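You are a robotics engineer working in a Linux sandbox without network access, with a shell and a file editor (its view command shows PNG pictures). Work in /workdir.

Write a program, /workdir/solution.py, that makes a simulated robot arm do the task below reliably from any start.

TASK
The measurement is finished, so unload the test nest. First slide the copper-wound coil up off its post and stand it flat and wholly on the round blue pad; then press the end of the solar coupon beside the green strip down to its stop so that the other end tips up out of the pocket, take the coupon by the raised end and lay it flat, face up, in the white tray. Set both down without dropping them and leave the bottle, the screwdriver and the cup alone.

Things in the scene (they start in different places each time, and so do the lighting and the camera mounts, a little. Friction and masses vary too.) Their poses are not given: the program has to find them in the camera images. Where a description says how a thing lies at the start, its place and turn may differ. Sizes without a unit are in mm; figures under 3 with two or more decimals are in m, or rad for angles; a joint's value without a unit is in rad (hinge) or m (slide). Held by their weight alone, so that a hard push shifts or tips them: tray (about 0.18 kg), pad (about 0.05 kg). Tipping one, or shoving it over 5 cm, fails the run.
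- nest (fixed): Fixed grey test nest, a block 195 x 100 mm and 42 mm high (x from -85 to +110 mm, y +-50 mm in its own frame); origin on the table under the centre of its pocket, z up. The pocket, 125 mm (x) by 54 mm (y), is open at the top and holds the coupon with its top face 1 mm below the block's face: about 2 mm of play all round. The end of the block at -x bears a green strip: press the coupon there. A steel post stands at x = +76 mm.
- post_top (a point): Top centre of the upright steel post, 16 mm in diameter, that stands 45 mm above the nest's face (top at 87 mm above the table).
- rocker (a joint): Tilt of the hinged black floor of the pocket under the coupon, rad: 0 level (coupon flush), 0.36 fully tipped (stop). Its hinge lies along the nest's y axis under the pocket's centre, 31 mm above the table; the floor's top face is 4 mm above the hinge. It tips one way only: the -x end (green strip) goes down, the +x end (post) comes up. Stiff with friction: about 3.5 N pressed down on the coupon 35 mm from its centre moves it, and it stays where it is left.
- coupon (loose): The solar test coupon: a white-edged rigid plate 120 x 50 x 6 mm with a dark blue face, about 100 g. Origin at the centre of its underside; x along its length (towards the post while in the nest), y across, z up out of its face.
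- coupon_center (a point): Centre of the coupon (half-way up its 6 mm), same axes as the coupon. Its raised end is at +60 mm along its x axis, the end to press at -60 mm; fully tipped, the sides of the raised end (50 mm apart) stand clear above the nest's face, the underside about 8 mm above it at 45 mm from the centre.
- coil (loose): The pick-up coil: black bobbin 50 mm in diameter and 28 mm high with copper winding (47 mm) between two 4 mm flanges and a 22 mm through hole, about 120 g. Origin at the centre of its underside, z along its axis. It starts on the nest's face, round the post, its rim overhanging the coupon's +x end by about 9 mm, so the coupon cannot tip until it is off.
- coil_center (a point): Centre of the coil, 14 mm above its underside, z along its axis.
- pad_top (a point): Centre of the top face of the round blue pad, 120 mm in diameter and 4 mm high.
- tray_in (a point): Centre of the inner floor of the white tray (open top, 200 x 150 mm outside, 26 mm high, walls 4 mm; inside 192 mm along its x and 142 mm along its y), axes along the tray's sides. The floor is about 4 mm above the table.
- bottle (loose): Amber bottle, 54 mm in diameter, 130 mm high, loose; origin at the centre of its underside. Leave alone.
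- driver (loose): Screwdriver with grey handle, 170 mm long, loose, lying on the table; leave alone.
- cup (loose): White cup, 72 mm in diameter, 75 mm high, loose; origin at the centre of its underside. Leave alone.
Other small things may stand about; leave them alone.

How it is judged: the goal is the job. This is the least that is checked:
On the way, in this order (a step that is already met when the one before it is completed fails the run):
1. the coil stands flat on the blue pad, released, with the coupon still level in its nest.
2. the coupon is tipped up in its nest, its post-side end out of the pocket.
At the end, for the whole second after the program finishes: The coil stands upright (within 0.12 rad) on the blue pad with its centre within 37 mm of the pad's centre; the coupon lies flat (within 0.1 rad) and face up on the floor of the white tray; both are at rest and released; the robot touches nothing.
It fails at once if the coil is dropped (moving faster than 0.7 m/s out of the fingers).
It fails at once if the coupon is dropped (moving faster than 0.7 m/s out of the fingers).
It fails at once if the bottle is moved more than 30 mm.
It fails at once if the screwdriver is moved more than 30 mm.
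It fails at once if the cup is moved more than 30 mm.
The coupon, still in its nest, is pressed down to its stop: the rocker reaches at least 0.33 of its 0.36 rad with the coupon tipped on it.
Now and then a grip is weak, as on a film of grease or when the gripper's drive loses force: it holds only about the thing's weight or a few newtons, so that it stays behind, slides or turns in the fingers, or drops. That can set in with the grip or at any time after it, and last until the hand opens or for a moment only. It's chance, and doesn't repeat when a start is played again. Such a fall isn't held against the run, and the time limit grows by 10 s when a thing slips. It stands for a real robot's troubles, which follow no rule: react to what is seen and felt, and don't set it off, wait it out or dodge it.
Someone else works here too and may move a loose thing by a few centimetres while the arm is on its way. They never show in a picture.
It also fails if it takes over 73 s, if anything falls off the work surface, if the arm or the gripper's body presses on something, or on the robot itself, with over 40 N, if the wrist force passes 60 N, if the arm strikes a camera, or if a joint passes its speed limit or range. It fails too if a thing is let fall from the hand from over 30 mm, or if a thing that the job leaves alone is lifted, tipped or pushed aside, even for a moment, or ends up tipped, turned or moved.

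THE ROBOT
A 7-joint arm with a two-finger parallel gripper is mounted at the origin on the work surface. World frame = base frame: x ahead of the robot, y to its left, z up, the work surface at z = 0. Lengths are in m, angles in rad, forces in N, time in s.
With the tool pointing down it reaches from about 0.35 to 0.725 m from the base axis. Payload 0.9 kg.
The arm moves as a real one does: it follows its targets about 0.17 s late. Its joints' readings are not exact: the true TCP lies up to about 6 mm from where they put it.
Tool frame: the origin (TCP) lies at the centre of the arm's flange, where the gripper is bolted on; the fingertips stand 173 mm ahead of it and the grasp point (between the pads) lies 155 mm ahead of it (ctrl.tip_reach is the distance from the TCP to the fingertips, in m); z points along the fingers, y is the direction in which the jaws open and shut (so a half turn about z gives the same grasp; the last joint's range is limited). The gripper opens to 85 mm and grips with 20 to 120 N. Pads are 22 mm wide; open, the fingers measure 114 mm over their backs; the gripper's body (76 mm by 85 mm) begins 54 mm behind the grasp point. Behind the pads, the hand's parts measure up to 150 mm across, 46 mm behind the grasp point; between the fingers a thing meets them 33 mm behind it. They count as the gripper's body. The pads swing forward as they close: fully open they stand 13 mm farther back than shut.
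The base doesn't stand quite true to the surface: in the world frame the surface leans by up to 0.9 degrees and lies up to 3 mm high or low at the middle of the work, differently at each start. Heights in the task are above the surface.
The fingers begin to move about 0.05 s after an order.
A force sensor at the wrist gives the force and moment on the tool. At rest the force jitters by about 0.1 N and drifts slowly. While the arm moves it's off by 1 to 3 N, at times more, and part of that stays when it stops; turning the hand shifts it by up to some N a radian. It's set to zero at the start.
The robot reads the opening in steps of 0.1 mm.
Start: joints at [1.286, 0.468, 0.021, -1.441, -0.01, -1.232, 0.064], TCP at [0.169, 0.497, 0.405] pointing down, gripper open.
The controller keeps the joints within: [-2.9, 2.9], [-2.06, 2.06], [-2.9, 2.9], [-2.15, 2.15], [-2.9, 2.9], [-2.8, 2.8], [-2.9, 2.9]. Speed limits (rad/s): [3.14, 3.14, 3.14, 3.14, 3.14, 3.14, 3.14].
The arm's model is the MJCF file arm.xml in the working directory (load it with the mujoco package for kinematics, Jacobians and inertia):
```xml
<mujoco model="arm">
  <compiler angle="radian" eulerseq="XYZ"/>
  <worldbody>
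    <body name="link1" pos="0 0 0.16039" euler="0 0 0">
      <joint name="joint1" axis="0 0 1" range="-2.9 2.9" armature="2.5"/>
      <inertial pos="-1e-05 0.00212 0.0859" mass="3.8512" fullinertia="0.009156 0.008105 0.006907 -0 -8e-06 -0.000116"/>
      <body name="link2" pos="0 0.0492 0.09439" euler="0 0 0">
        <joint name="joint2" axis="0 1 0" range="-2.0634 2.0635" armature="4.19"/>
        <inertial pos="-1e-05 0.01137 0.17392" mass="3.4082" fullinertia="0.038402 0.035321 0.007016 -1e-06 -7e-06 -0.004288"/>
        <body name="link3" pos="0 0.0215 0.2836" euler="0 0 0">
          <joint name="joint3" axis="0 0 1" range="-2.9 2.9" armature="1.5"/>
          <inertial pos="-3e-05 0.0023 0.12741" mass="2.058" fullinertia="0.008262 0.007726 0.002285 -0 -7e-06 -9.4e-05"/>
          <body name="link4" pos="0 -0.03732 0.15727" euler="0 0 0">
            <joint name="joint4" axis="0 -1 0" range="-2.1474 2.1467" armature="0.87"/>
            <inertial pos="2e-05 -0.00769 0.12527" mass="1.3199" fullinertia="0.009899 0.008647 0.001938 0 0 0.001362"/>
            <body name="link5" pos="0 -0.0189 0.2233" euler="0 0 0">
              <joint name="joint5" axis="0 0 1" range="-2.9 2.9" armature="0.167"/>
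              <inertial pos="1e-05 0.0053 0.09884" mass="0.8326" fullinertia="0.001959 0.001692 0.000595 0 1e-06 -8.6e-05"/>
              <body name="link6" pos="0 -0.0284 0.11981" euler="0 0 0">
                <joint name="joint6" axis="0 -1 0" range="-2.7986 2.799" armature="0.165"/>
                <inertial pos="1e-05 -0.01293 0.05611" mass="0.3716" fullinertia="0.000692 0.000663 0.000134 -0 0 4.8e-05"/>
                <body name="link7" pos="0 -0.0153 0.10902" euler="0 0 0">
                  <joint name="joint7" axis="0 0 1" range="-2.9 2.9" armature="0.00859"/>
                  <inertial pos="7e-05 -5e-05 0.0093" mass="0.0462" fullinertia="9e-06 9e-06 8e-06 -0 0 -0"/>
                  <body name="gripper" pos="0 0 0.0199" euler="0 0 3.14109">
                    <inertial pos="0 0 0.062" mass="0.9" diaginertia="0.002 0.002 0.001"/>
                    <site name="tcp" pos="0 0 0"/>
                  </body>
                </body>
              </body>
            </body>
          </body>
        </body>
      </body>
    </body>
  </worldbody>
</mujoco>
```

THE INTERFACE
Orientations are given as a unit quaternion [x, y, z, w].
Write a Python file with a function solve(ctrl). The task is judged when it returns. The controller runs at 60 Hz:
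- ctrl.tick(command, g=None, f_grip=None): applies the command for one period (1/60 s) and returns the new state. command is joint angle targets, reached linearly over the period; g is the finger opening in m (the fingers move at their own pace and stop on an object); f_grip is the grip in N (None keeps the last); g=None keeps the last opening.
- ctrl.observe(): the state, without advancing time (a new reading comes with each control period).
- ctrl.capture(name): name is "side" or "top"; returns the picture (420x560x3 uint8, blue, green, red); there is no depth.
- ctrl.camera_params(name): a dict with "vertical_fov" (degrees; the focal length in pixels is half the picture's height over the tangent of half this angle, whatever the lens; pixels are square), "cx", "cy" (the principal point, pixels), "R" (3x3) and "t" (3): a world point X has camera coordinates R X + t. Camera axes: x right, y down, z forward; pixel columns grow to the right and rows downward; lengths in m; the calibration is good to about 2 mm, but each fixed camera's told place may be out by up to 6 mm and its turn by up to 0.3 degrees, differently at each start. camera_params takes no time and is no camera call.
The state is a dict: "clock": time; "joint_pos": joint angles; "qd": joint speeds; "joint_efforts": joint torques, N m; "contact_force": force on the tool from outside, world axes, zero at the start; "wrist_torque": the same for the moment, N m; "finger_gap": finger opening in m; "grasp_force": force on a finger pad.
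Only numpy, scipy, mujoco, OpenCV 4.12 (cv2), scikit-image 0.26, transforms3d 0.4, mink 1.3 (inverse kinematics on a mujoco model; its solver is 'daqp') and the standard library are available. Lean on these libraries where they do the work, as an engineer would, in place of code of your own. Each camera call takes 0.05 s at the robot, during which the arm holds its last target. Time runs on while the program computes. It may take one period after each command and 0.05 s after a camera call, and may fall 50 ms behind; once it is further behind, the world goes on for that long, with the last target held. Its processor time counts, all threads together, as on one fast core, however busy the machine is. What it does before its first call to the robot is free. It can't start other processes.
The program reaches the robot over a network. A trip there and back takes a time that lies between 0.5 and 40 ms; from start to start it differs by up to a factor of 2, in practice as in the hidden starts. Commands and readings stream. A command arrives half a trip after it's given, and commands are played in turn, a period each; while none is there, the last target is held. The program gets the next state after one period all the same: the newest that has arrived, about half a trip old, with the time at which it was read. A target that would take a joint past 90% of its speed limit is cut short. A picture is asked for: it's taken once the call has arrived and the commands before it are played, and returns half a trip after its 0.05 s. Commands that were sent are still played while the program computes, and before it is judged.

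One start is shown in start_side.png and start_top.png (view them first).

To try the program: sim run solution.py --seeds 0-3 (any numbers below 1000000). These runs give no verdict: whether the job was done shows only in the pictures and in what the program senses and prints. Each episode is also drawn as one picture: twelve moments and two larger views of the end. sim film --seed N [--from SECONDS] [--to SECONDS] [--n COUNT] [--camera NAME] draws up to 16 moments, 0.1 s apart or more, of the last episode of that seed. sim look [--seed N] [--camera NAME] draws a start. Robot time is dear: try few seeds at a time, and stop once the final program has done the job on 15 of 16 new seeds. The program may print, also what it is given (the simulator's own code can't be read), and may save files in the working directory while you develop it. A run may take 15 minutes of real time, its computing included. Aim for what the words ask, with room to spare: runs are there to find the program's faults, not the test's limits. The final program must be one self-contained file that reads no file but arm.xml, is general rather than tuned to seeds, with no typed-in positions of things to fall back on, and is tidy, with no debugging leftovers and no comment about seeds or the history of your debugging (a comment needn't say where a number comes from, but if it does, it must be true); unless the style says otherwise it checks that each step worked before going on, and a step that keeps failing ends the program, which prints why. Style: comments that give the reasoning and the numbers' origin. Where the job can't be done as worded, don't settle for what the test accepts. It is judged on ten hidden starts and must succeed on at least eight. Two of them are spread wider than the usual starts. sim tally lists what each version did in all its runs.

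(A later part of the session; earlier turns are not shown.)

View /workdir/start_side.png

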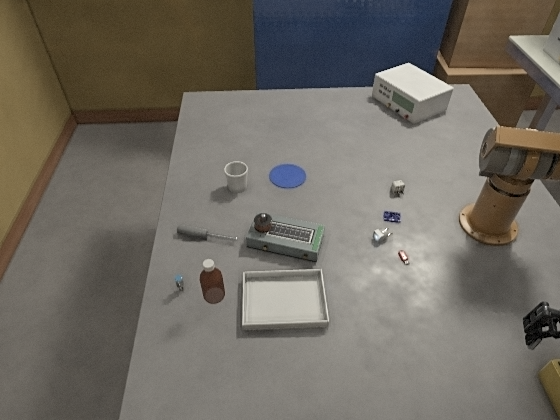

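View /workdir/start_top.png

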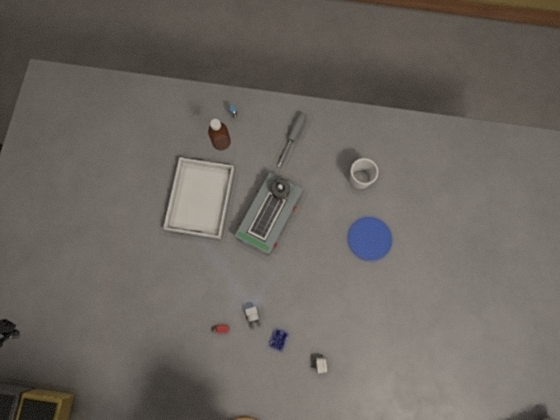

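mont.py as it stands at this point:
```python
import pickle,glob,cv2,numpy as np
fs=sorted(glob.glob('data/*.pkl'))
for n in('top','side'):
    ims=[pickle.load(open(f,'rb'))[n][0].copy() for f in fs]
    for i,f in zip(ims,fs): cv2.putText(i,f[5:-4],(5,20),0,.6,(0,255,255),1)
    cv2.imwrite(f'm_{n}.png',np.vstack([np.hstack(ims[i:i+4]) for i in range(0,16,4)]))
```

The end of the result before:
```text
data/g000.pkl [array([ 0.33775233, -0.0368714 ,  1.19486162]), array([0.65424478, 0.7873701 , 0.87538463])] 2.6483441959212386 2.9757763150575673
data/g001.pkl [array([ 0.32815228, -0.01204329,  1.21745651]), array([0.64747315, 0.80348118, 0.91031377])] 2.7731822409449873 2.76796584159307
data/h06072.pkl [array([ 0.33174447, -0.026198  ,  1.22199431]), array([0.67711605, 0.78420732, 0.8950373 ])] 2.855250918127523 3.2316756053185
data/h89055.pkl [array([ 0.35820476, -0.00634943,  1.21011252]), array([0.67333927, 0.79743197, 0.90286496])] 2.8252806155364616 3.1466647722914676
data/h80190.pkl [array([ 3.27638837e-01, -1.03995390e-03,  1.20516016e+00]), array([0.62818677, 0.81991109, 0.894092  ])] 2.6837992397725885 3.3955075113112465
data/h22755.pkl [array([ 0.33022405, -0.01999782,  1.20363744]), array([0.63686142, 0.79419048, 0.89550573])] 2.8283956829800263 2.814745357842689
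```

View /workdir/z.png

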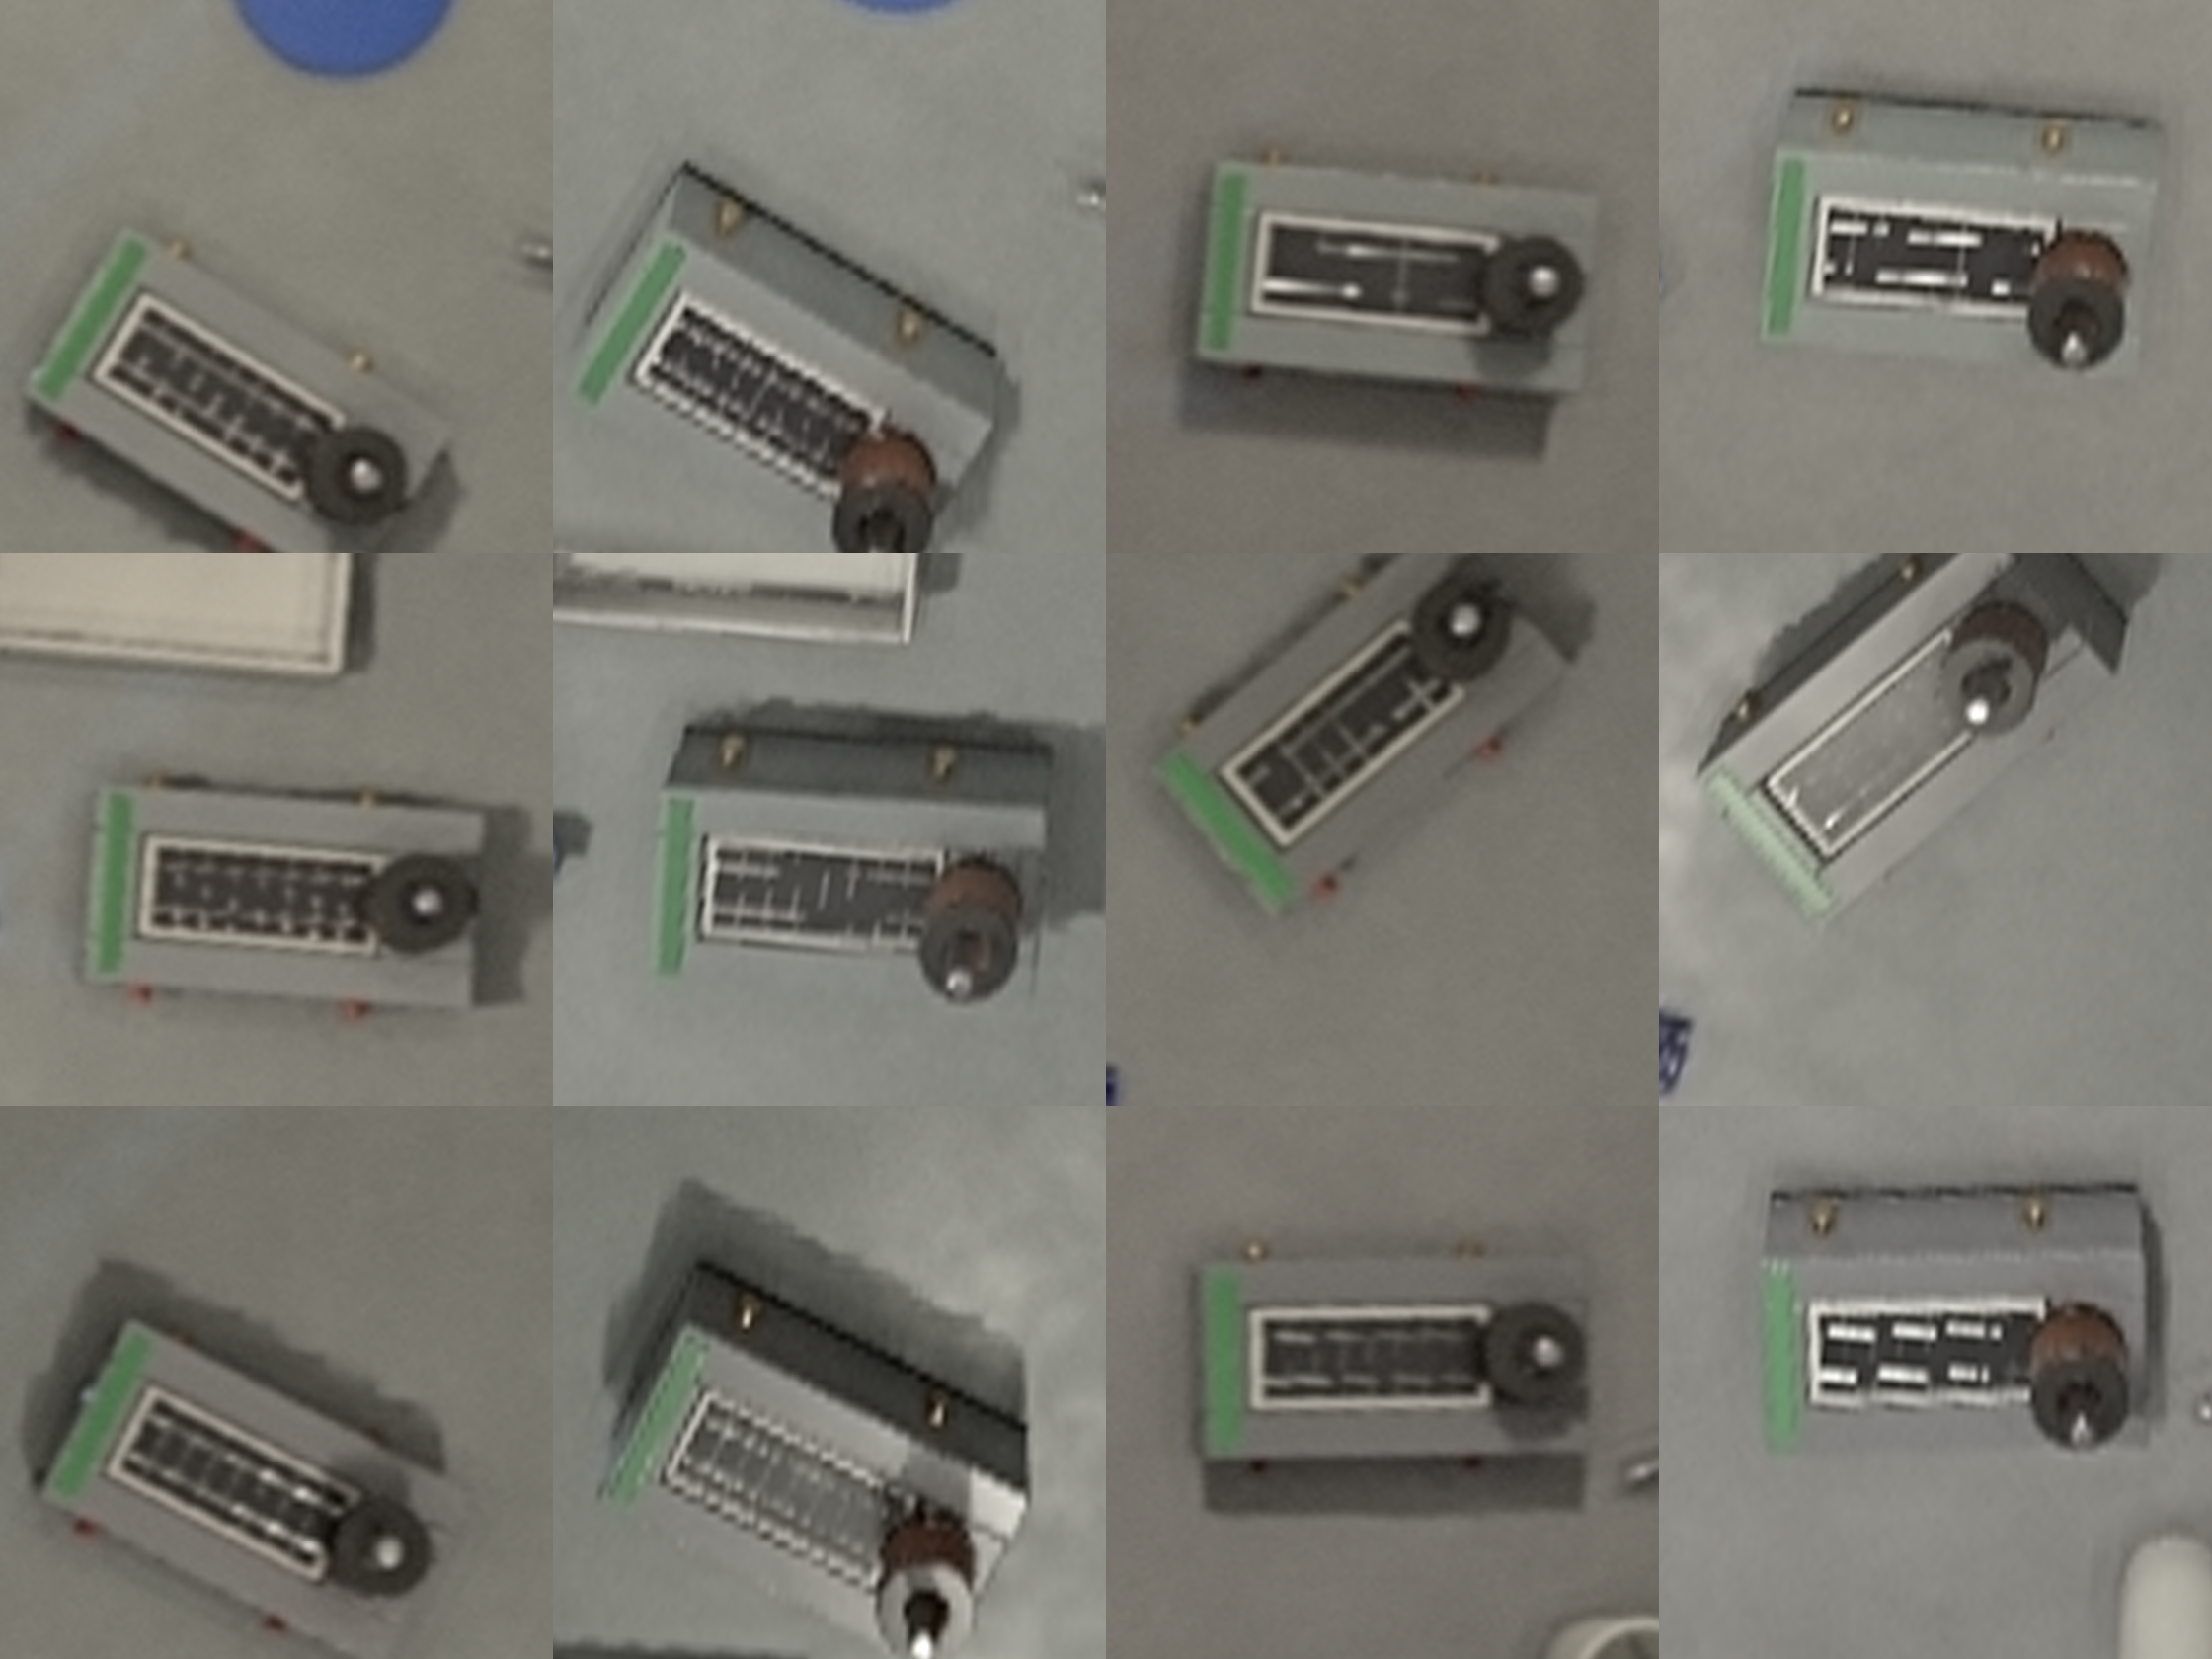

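```bash
cd /workdir; cat > vis.py <<'E'
import itertools
import cv2
import numpy as np
cv2.setNumThreads(1)
NEST_H, POST_X = .042, .076
AREA = (0.20, 0.92, -0.58, 0.58)

class View:
    def __init__(self, image, params, shift=np.zeros(3)):
        self.f = image.shape[0] / 2 / np.tan(np.radians(params["vertical_fov"]) / 2)
        self.c = np.array([params["cx"], params["cy"]])
        self.R = np.array(params["R"]); self.t = np.array(params["t"]) - self.R @ shift
        b, g, r = cv2.split(image.astype(np.float32) + 10)
        self.image=image
        self.light = np.log((b + g + r) / 3)
        self.green = np.log(g / np.maximum(b, r))
        self.blue = np.log(b / r)
        self.red = np.log(r / g)
    def project(self, X):
        c = X @ self.R.T + self.t
        return self.c + self.f * c[..., :2] / c[..., 2:]
    def sample(self, ch, X):
        uv = self.project(X).astype(np.float32)
        return cv2.remap(getattr(self, ch), uv, None, cv2.INTER_LINEAR, borderMode=cv2.BORDER_REPLICATE)

def grid(z, step, area=AREA):
    x, y = np.meshgrid(np.arange(area[0], area[1], step), np.arange(area[2], area[3], step), indexing="ij")
    return np.dstack([x, y, np.full_like(x, z)])

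def placed(poses, pts):
    c, s = np.cos(poses[:, 2:3]), np.sin(poses[:, 2:3])
    x, y, z = pts.T
    return np.dstack([poses[:, 0:1] + c * x - s * y, poses[:, 1:2] + s * x + c * y, z + 0 * c])

def rect(hx, hy, z, n=12, cx=0):
    u = np.linspace(-.85, .85, n); o=np.ones(n)
    P = np.concatenate([np.c_[hx*u, hy*o], np.c_[hx*u, -hy*o], np.c_[hx*o, hy*u], np.c_[-hx*o, hy*u]])
    N = np.repeat([[0,1,0],[0,-1,0],[1,0,0],[-1,0,0]], n, 0)
    return np.c_[P[:,0]+cx,P[:,1], np.full(4*n, z)], N
def circle(r,z,n=24,cx=0):
    a=np.arange(n)*2*np.pi/n; N=np.c_[np.cos(a),np.sin(a),0*a]
    return N*r+[cx,0,z],N
def contrast(v,ch,poses,A,B,scale):
    return np.tanh((v.sample(ch,placed(poses,A))-v.sample(ch,placed(poses,B)))/scale)
def climb(score, pose, step, rounds=4):
    moves=np.array(list(itertools.product(*[(-2,-1,0,1,2) if s else (0,) for s in step])))*step
    for _ in range(rounds):
        c=pose+moves; s=score(c); pose=c[s.argmax()]; moves=moves/2.5
    return pose,s.max()

def nest_score(v,poses):
    P,N=rect(.006,.045,NEST_H,cx=-.076)
    s=contrast(v,'green',poses,P-.003*N,P+.003*N,.3).mean(1)
    P,N=rect(.0575,.0225,.041,n=20); k=P[:,0]<.042;P,N=P[k],N[k]
    s=s+(contrast(v,'light',poses,P,P-.005*N,1).mean(1)+contrast(v,'light',poses,P,P+.004*N,1).mean(1))
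    P,N=circle(.008,.087,cx=POST_X)
    s=s+.5*contrast(v,'light',poses,P-.004*N,P+.003*N,1).mean(1)
    return s
def find_nest(v):
    G=grid(NEST_H,.003); g=cv2.GaussianBlur(v.sample('green',G),(0,0),1)
    i=np.unravel_index(cv2.blur(g,(7,7)).argmax(),g.shape)
    _,lab=cv2.connectedComponents((g>(g[i]+np.median(g))/2).astype(np.uint8))
    pts=G[lab==lab[i]][:,:2]; c=pts.mean(0); ax=np.linalg.svd(pts-c,full_matrices=False)[2][1]
    fits=[climb(lambda p:nest_score(v,p),np.array([*(c+.076*d),np.arctan2(d[1],d[0])]),np.array([.002,.002,.025]),5) for d in (ax,-ax)]
    return max(fits,key=lambda f:f[1])
E
cat > t1.py <<'E'
from vis import *
import pickle,glob,time
acc=[];accs=[]
for f in sorted(glob.glob('data/*.pkl')):
    d=pickle.load(open(f,'rb')); t=time.time()
    v=View(d['top'][0],d['top_p']); p,s=find_nest(v); t=time.time()-t
    p2,_=find_nest(View(d['top'][1],d['top_p']))
    w=View(d['side'][0],d['side_p']); q,s2=climb(lambda p:nest_score(w,p),p,np.array([.005,.005,.01]),5)
    print(f,p.round(3),round(s,2),((p2-p)*1e3).round(1),((q-p)*1e3).round(1),round(s2,2),round(t,3))
    G=grid(.0415,.00025,(-.1,.13,-.07,.07)); 
    acc.append(v.sample('image',placed(p[None],G.reshape(-1,3)).reshape(G.shape)));accs.append(w.sample('image',placed(q[None],G.reshape(-1,3)).reshape(G.shape)))
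a=np.hstack([np.mean(acc,0),np.mean(accs,0)]).astype('u1')
for x in range(-100,130,10): cv2.putText(a,str(x),(0,(x+100)*4+3),0,.35,(0,255,255)); a[(x+100)*4,30:60]=255
cv2.imwrite('z.png',a)
m=np.mean(acc,0); print(m[300:500].mean((0,2))[160:400:4].round()); print(m[:,240:320].mean(1)[40:220:4,1].round(), (m[...,1]-m[...,2])[:,240:320].mean(1)[40:220:4].round())
E
python t1.py
```

View /workdir/z.png

```text
data/g000.pkl [ 0.507  0.001 -0.553] 1.77 [0.1 0.  1.5] [-6.9  0.  24.8] 1.52 0.048
data/g001.pkl [ 0.5    0.076 -0.097] 1.71 [-0.1 -0.1 -0.7] [ 2.7  7.  16.2] 1.54 0.026
data/g002.pkl [0.606 0.069 0.234] 1.7 [0. 0. 0.] [ 3.4 -7.6 32.7] 1.54 0.026
data/g003.pkl [0.429 0.05  0.373] 1.74 [0.  0.1 1.9] [0.3 6.8 5.9] 1.47 0.025
data/h06072.pkl [ 0.484  0.043 -0.083] 1.65 [-0.1  0.   4.2] [ 3.9 -0.1 31.8] 1.36 0.025
data/h12683.pkl [ 0.483  0.093 -0.08 ] 1.78 [-0.  -0.   0.9] [12.4  0.5 20.5] 1.32 0.026
data/h22755.pkl [0.592 0.009 0.016] 1.77 [-0.1 -0.1  0.6] [ 2.1  1.8 13. ] 1.38 0.025
data/h41038.pkl [0.53  0.012 0.536] 1.71 [ 0.1 -0.   0.6] [-3.   9.9 23.2] 1.28 0.025
data/h55673.pkl [ 0.529  0.004 -0.131] 1.54 [-0.   0.  -1.4] [-2.5  4.  13.7] 1.54 0.025
data/h59531.pkl [ 0.593  0.019 -0.056] 1.51 [-0.  -0.  -0.2] [-8.4 -4.9 31.7] 1.43 0.026
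data/h68495.pkl [ 0.482  0.079 -0.279] 1.66 [0.1 0.  0.6] [ 1.3  1.7 19.4] 1.66 0.025
data/h70610.pkl [ 0.449 -0.028 -0.053] 1.75 [-0.1  0.1  2. ] [ 3.   2.5 20.5] 1.21 0.029
data/h80190.pkl [ 0.532  0.021 -0.479] 1.74 [0.  0.1 2.6] [ 1.4 -3.   2.7] 1.12 0.032
data/h85952.pkl [ 0.639  0.041 -0.341] 1.57 [ 0.  -0.1  1.3] [-1.7  8.  32.1] 1.16 0.03
data/h89055.pkl [0.41  0.141 0.7  ] 1.94 [-0.   0.  -0.8] [-5.1 -6.2  8.3] 1.08 0.025
data/h90874.pkl [ 0.601 -0.075 -0.043] 1.66 [-0.  -0.   3.3] [ 5.7 -6.1  0. ] 1.62 0.025
[109. 105. 103. 106. 116. 132. 146. 151. 143. 127. 107.  87.  71.  62.
  60.  64.  71.  80.  88.  92.  90.  84.  77.  70.  65.  63.  62.  62.
  63.  63.  63.  63.  63.  62.  62.  62.  64.  68.  74.  81.  88.  91.
  86.  79.  70.  62.  57.  59.  68.  84. 105. 126. 143. 150. 146. 133.
 118. 108. 105. 105.]
[ 84.  86.  90.  95. 101. 108. 114. 119. 121. 122. 122. 122. 121. 121.
 121. 121. 121. 120. 120. 120. 121. 121. 121. 120. 117. 111. 106. 104.
 108. 120. 137. 151. 156. 152. 139. 121. 101.  83.  71.  64.  62.  62.
  63.  65.  67.] [-0.  1.  2.  4.  6.  8. 11. 14. 18. 21. 25. 28. 31. 33. 34. 35. 35. 33.
 31. 29. 26. 22. 18. 15. 11.  8.  5.  3.  1. -1. -2. -3. -4. -4. -5. -5.
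 -5. -5. -5. -4. -4. -4. -4. -4. -4.]
```

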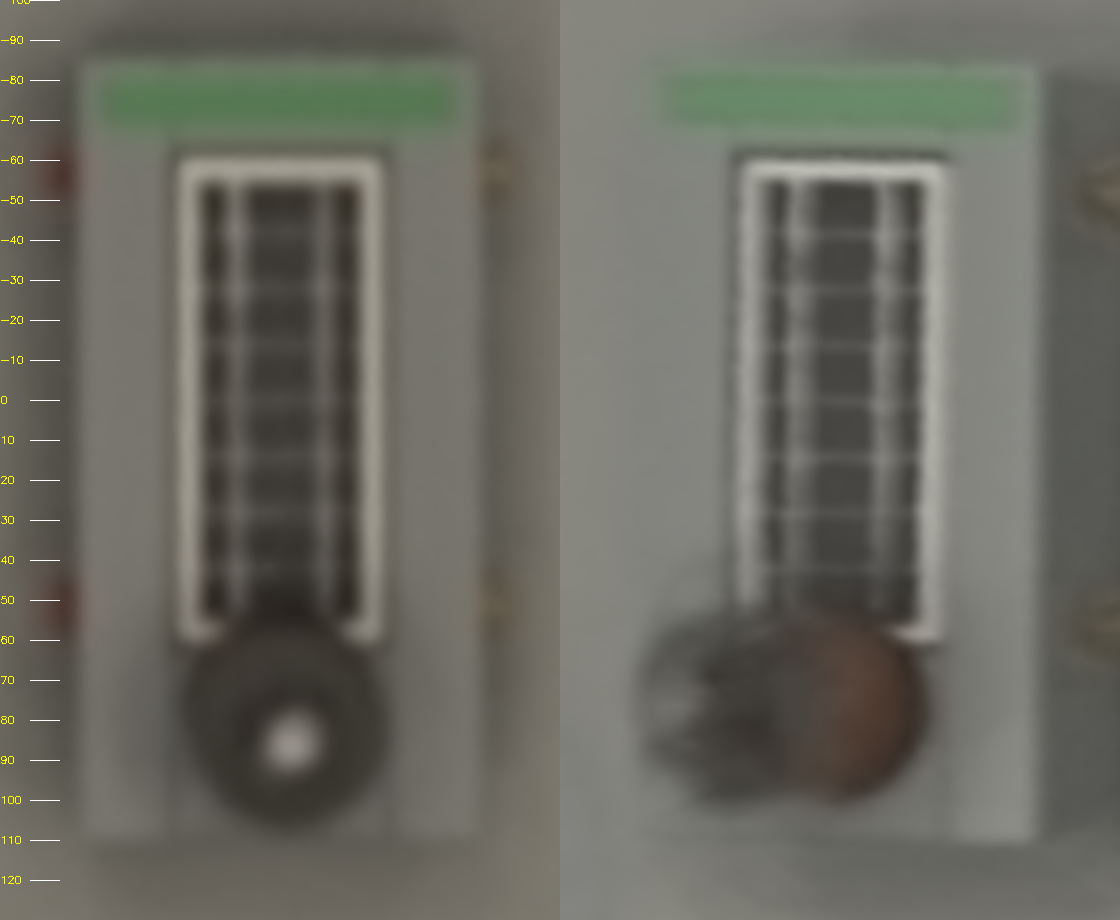

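```bash
cd /workdir; cat > t2.py <<'E'
from vis import *
import pickle,glob,time
out={}
for f in sorted(glob.glob('data/*.pkl')):
    d=pickle.load(open(f,'rb'))
    for n in('top','side'):
        v=View(np.mean(d[n],0),d[n+'_p']); G=grid(0,.001,(.25,1.1,-.9,.7))
        out.setdefault(n,[]).append(v.sample('image',G.reshape(850,-1,3) if G.shape[0]==850 else G))
cv2.imwrite('z.png',np.vstack([np.mean(out[n],0) for n in out]).astype('u1'))
for n in out:
  print(n)
  for o in out[n][:8]:
    g=cv2.blur(o.mean(2),(41,3)); dg=np.abs(g[2:]-g[:-2])[650:740]
    print((dg.argmax(0)+901)[300:1400:100])
E
python t2.py
```

View /workdir/z.png

```text
top
[949 951 951 951 953 954 954 956 956 957 958]
[953 954 955 955 956 956 957 957 958 959 959]
[939 939 938 939 939 939 939 940 939 940 940]
[951 952 951 951 952 952 952 952 952 952 952]
[939 939 940 940 940 941 941 941 942 943 943]
[942 943 942 942 941 941 940 939 939 939 938]
[938 939 940 942 942 944 945 946 947 948 950]
[953 953 952 953 952 952 953 952 953 953 952]
side
[942 943 943 943 944 944 945 945 945 946 946]
[956 956 956 956 956 957 957 957 957 957 958]
[946 943 943 944 944 944 944 944 944 944 944]
[950 951 951 951 951 951 951 951 952 952 952]
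[948 947 946 946 946 947 946 946 946 946 945]
[957 956 955 954 954 954 954 953 953 953 952]
[944 946 947 947 947 948 948 949 949 950 950]
[951 948 948 947 947 947 946 946 945 945 944]
```

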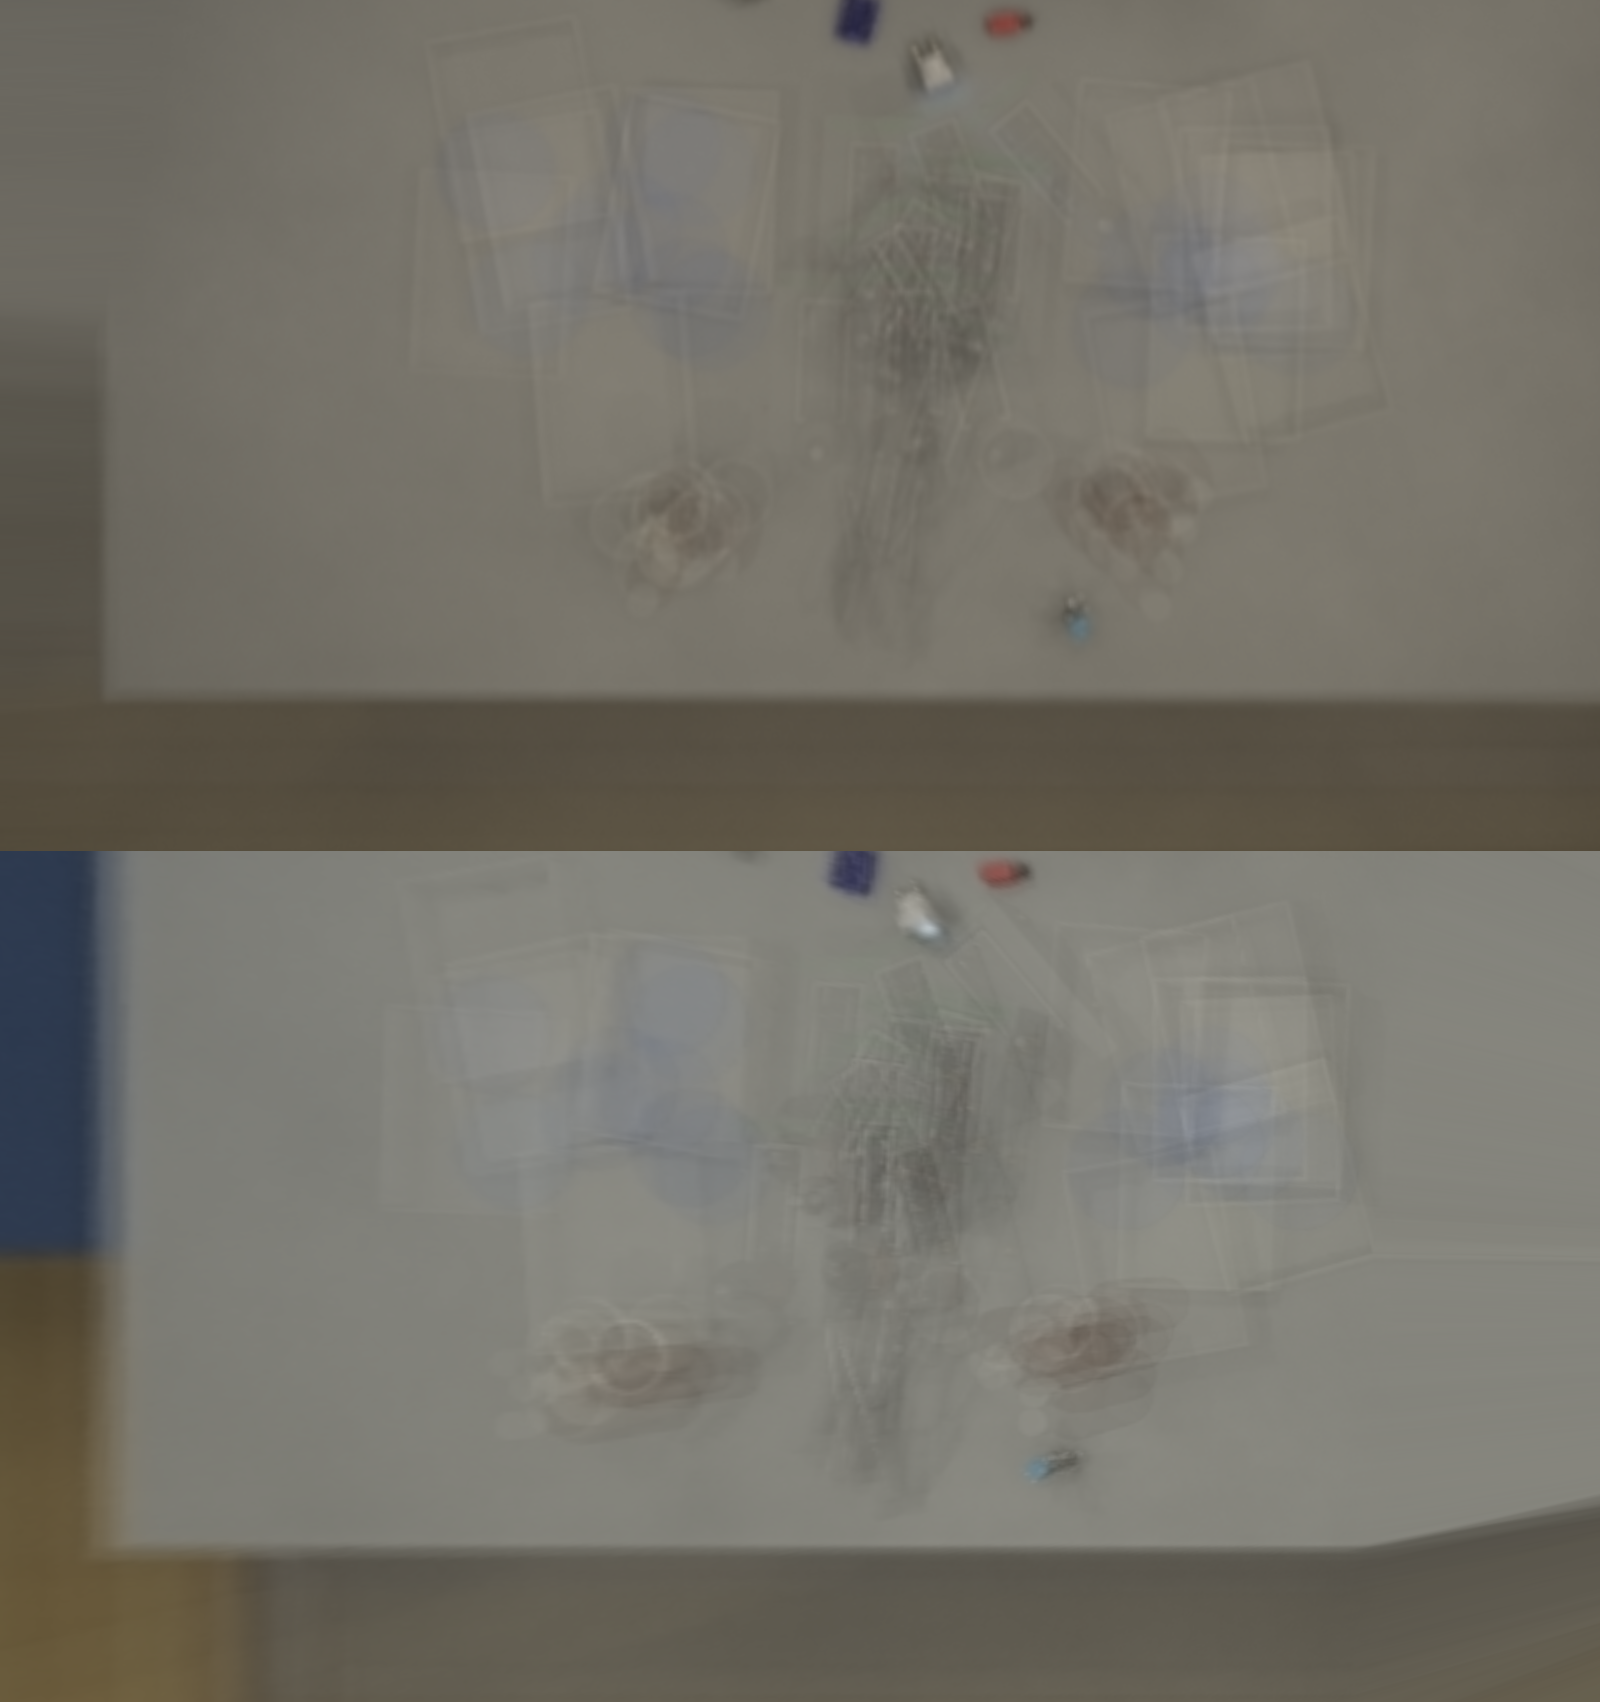

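```bash
cd /workdir; cat > arm.py <<'E'
import mink, mujoco, numpy as np
from scipy.spatial.transform import Rotation
DT=1/60
def tool_rotation(yaw, lean):
    return Rotation.from_euler("ZY",[yaw,-lean]).as_matrix() @ np.diag([SG,-SG,-1.])
SG=1.
class Arm:
    def __init__(s,ctrl):
        s.ctrl=ctrl
        s.model=mujoco.MjModel.from_xml_path('arm.xml'); s.data=mujoco.MjData(s.model)
        s.ik=mink.Configuration(s.model)
        s.task=mink.FrameTask('tcp','site',1.,.3,lm_damping=1e-3)
        s.posture=mink.PostureTask(s.model,cost=[0,0,.01,0,0,0,0]); s.posture.set_target(np.zeros(7))
        s.limits=[mink.ConfigurationLimit(s.model,min_distance_from_limits=.03)]
        s.reach=ctrl.tip_reach
        s.state=ctrl.observe(); s.ik.update(s.state['joint_pos']); s.pose=s.measured(); s.g=.085; s.f=20; s.log=[]; s.tag=''
    def measured(s):
        s.data.qpos[:]=s.state['joint_pos']; mujoco.mj_kinematics(s.model,s.data)
        R=s.data.site_xmat[0].reshape(3,3); p=s.data.site_xpos[0]+s.reach*R[:,2]
        yaw,pitch,_=Rotation.from_matrix(R@np.diag([SG,-SG,-1.])).as_euler('ZYX')
        return np.array([*p,yaw,-pitch])
    def tick(s,pose=None):
        if pose is not None:
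            s.pose=np.array(pose,float)
            R=tool_rotation(*s.pose[3:])
            s.task.set_target(mink.SE3.from_rotation_and_translation(mink.SO3.from_matrix(R),s.pose[:3]-s.reach*R[:,2]))
            for _ in range(2):
                s.ik.integrate_inplace(mink.solve_ik(s.ik,[s.task,s.posture],DT,'daqp',damping=1e-6,limits=s.limits),DT)
        s.state=st=s.ctrl.tick(s.ik.q,g=s.g,f_grip=s.f)
        s.log.append((s.tag,np.r_[st['clock'],s.pose,s.measured(),st['contact_force'],st['wrist_torque'],s.g,st['finger_gap'],st['grasp_force']]))
    def wait(s,t):
        for _ in range(round(t/DT)): s.tick()
    def move(s,goal,T):
        a=s.pose.copy(); n=round(T/DT)
        for i in range(1,n+1):
            u=i/n; s.tick(a+(np.array(goal)-a)*u**3*(10-15*u+6*u*u))
    @property
    def force(s): return s.state['contact_force']
E
cat > e0.py <<'E'
import sys; sys.path.insert(0,'/workdir')
from arm import *
import time
class C:
    tip_reach=.1734
    def observe(s): return dict(joint_pos=np.array([1.286, 0.468, 0.021, -1.441, -0.01, -1.232, 0.064]),clock=0,contact_force=np.zeros(3),wrist_torque=np.zeros(3),finger_gap=0,grasp_force=0)
    def tick(s,q,**k): d=s.observe(); d['joint_pos']=q; return d
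a=Arm(C()); print(a.pose); y=a.pose[3]-1.286+.064
t=time.time()
for g in ([.55,0,.1,y,0],[.55,0,.1,y+1.57,0],[.38,0,.03,y,0],[.35,0,.03,y,0],[.75,0,.1,y,0],[.75,0,.03,y,0]): a.move(g,1); print(a.measured().round(4),a.ik.q.round(2))
print((time.time()-t)/360)
E
python e0.py
```

```text
[1.68572927e-01 4.97384671e-01 2.31582416e-01 1.24456213e+00
 6.93338298e-04]
[ 0.55    0.      0.1     0.0226 -0.    ] [ 0.05  0.66 -0.   -1.53  0.   -0.95  0.03]
[ 0.55   -0.      0.1     1.5926 -0.    ] [ 0.05  0.66  0.   -1.53 -0.   -0.95 -1.54]
[ 3.801e-01  0.000e+00  3.000e-02  2.260e-02 -1.000e-04] [ 0.13  0.54 -0.07 -2.12  0.07 -0.49 -0.02]
[ 3.503e-01  1.000e-04  3.000e-02  2.260e-02 -4.000e-04] [ 0.35  0.59 -0.37 -2.12  0.42 -0.51 -0.36]
[ 0.75   -0.      0.1     0.0226  0.    ] [ 0.04  1.18  0.   -0.46 -0.   -1.51  0.02]
[ 0.75    0.      0.03    0.0226 -0.    ] [ 0.04  1.22 -0.   -0.56  0.   -1.36  0.02]
0.0002573476897345649
```

```bash
cd /workdir; mkdir -p logs; cat > e1.py <<'E'
import sys; sys.path.insert(0,'/workdir')
from arm import *
from vis import *
import pickle
def solve(ctrl):
    a=Arm(ctrl)
    n,_=find_nest(View(ctrl.capture('top'),ctrl.camera_params('top'))); print(n)
    ex=np.array([np.cos(n[2]),np.sin(n[2]),0]); ey=np.array([-ex[1],ex[0],0]); o=np.array([n[0],n[1],0]); Z=np.array([0,0,1.])
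    P=lambda x,y,z,dy=0,l=0: np.r_[o+x*ex+y*ey+z*Z,n[2]+dy,l]
    def touch(v,F,dist):
        f0=a.force[2]
        for i in range(int(dist/v/DT)):
            a.tick(a.pose-[0,0,v*DT,0,0])
            if a.force[2]-f0>F: break
        return a.measured()
    try:
        a.g=0; a.tag='go'; a.move(P(.02,0,.15),2.); a.move(P(.02,0,.06),.9); a.wait(.4)
        a.tag='touch'; m=touch(.015,3,.03); a.wait(.5); print(m); o[2]=m[2]-.041
        a.tag='up'; a.move(P(.02,0,.1),.6); a.g=.055; a.move(P(.076,0,.1),.7); a.move(P(.076,0,.075),.6)
        for dy in (0,np.pi/2):
            a.tag='turn';a.g=.055; a.wait(.2); a.move(P(.076,0,.075,dy),1.); a.wait(.4); f0=a.force.copy(); a.tag='pinch%d'%(dy>0)
            while a.g>.012:
                a.g-=.02*DT; a.tick()
                if np.linalg.norm(a.force-f0)>2 or a.state['grasp_force']>3: break
            print(a.g,a.state['finger_gap'],(a.force-f0)@ex,(a.force-f0)@ey); a.wait(.3)
        a.g=.055;a.wait(.4)
    finally: pickle.dump(a.log,open('logs/e1_%d.pkl'%(n[0]*1000),'wb'))
E
sim run e1.py --seeds 0-1; cat > pl.py <<'E'
import pickle,sys,numpy as np,cv2
L=pickle.load(open(sys.argv[1],'rb')); T=[l[0] for l in L]; A=np.array([l[1] for l in L])
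if len(sys.argv)>2:
    k=(A[:,0]>=float(sys.argv[2]))&(A[:,0]<=float(sys.argv[3])); A=A[k]; T=[t for t,b in zip(T,k) if b]
P=[('z mm cmd/meas',A[:,[3,8]]*1e3),('meas-cmd mm',np.clip((A[:,6:9]-A[:,1:4])*1e3,-4,4)),('F',A[:,11:14]),('M',A[:,14:17]),('gap mm',A[:,17:19]*1e3),('grip',A[:,19:20])]
W,H=1800,230; im=np.full((H*len(P),W,3),255,'u1'); X=60+(A[:,0]-A[0,0])/(A[-1,0]-A[0,0])*(W-70)
for i,(n,Y) in enumerate(P):
    lo,hi=Y.min(),Y.max()+1e-6; y=lambda v:i*H+H-12-(v-lo)/(hi-lo)*(H-30)
    for v in np.linspace(lo,hi,5): cv2.line(im,(60,int(y(v))),(W,int(y(v))),(225,)*3); cv2.putText(im,'%.3g'%v,(0,int(y(v))),0,.45,(0,0,0))
    for j in range(Y.shape[1]): cv2.polylines(im,[np.c_[X,y(Y[:,j])].astype('i4')],False,[(0,0,220),(0,160,0),(220,0,0)][j],1,cv2.LINE_AA)
    cv2.putText(im,n,(70,i*H+14),0,.5,(0,0,0))
c=0
for k in range(len(T)):
    if k==0 or T[k]!=T[k-1]: c+=1; cv2.line(im,(int(X[k]),0),(int(X[k]),H*len(P)),(190,)*3); cv2.putText(im,'%s %.1f'%(T[k],A[k,0]),(int(X[k]),30+c%6*14),0,.4,(120,0,120))
cv2.imwrite('z.png',im)
E
python pl.py logs/e1_507.pkl || ls logs
```

View /workdir/z.png

```text
seed 0: ran (16.14 s)
  peaks (forces smoothed over 0.04 s; joint_speed as a share of its limit): {'wrist_N': 21.24, 'joint_speed': 0.82}
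  printed:
    [ 0.50701438  0.00129204 -0.55341915]
    [ 5.24059020e-01 -9.38292354e-03  4.03705778e-02 -5.53596106e-01
      1.63434847e-04]
    0.01833333333333342 0.020016 0.1749158542755869 -2.8321242248617566
    0.02466666666666678 0.026271 -2.2276084709883386 -0.4510795328838421
seed 1: ran (16.19 s)
  peaks (forces smoothed over 0.04 s; joint_speed as a share of its limit): {'wrist_N': 15.02, 'joint_speed': 0.82}
  printed:
    [0.60568792 0.06919633 0.23415895]
    [6.25177183e-01 7.36360182e-02 3.63004465e-02 2.33694128e-01
     7.97067957e-06]
    0.02733333333333346 0.028772999999999996 0.2625801087315175 -2.9207826306528197
    0.01966666666666676 0.021127999999999997 2.274114679776159 0.253623929585734
seed 0 drawn, picture: /workdir/pics/film_18_0.png
seed 1 drawn, picture: /workdir/pics/film_18_1.png
2 run
```

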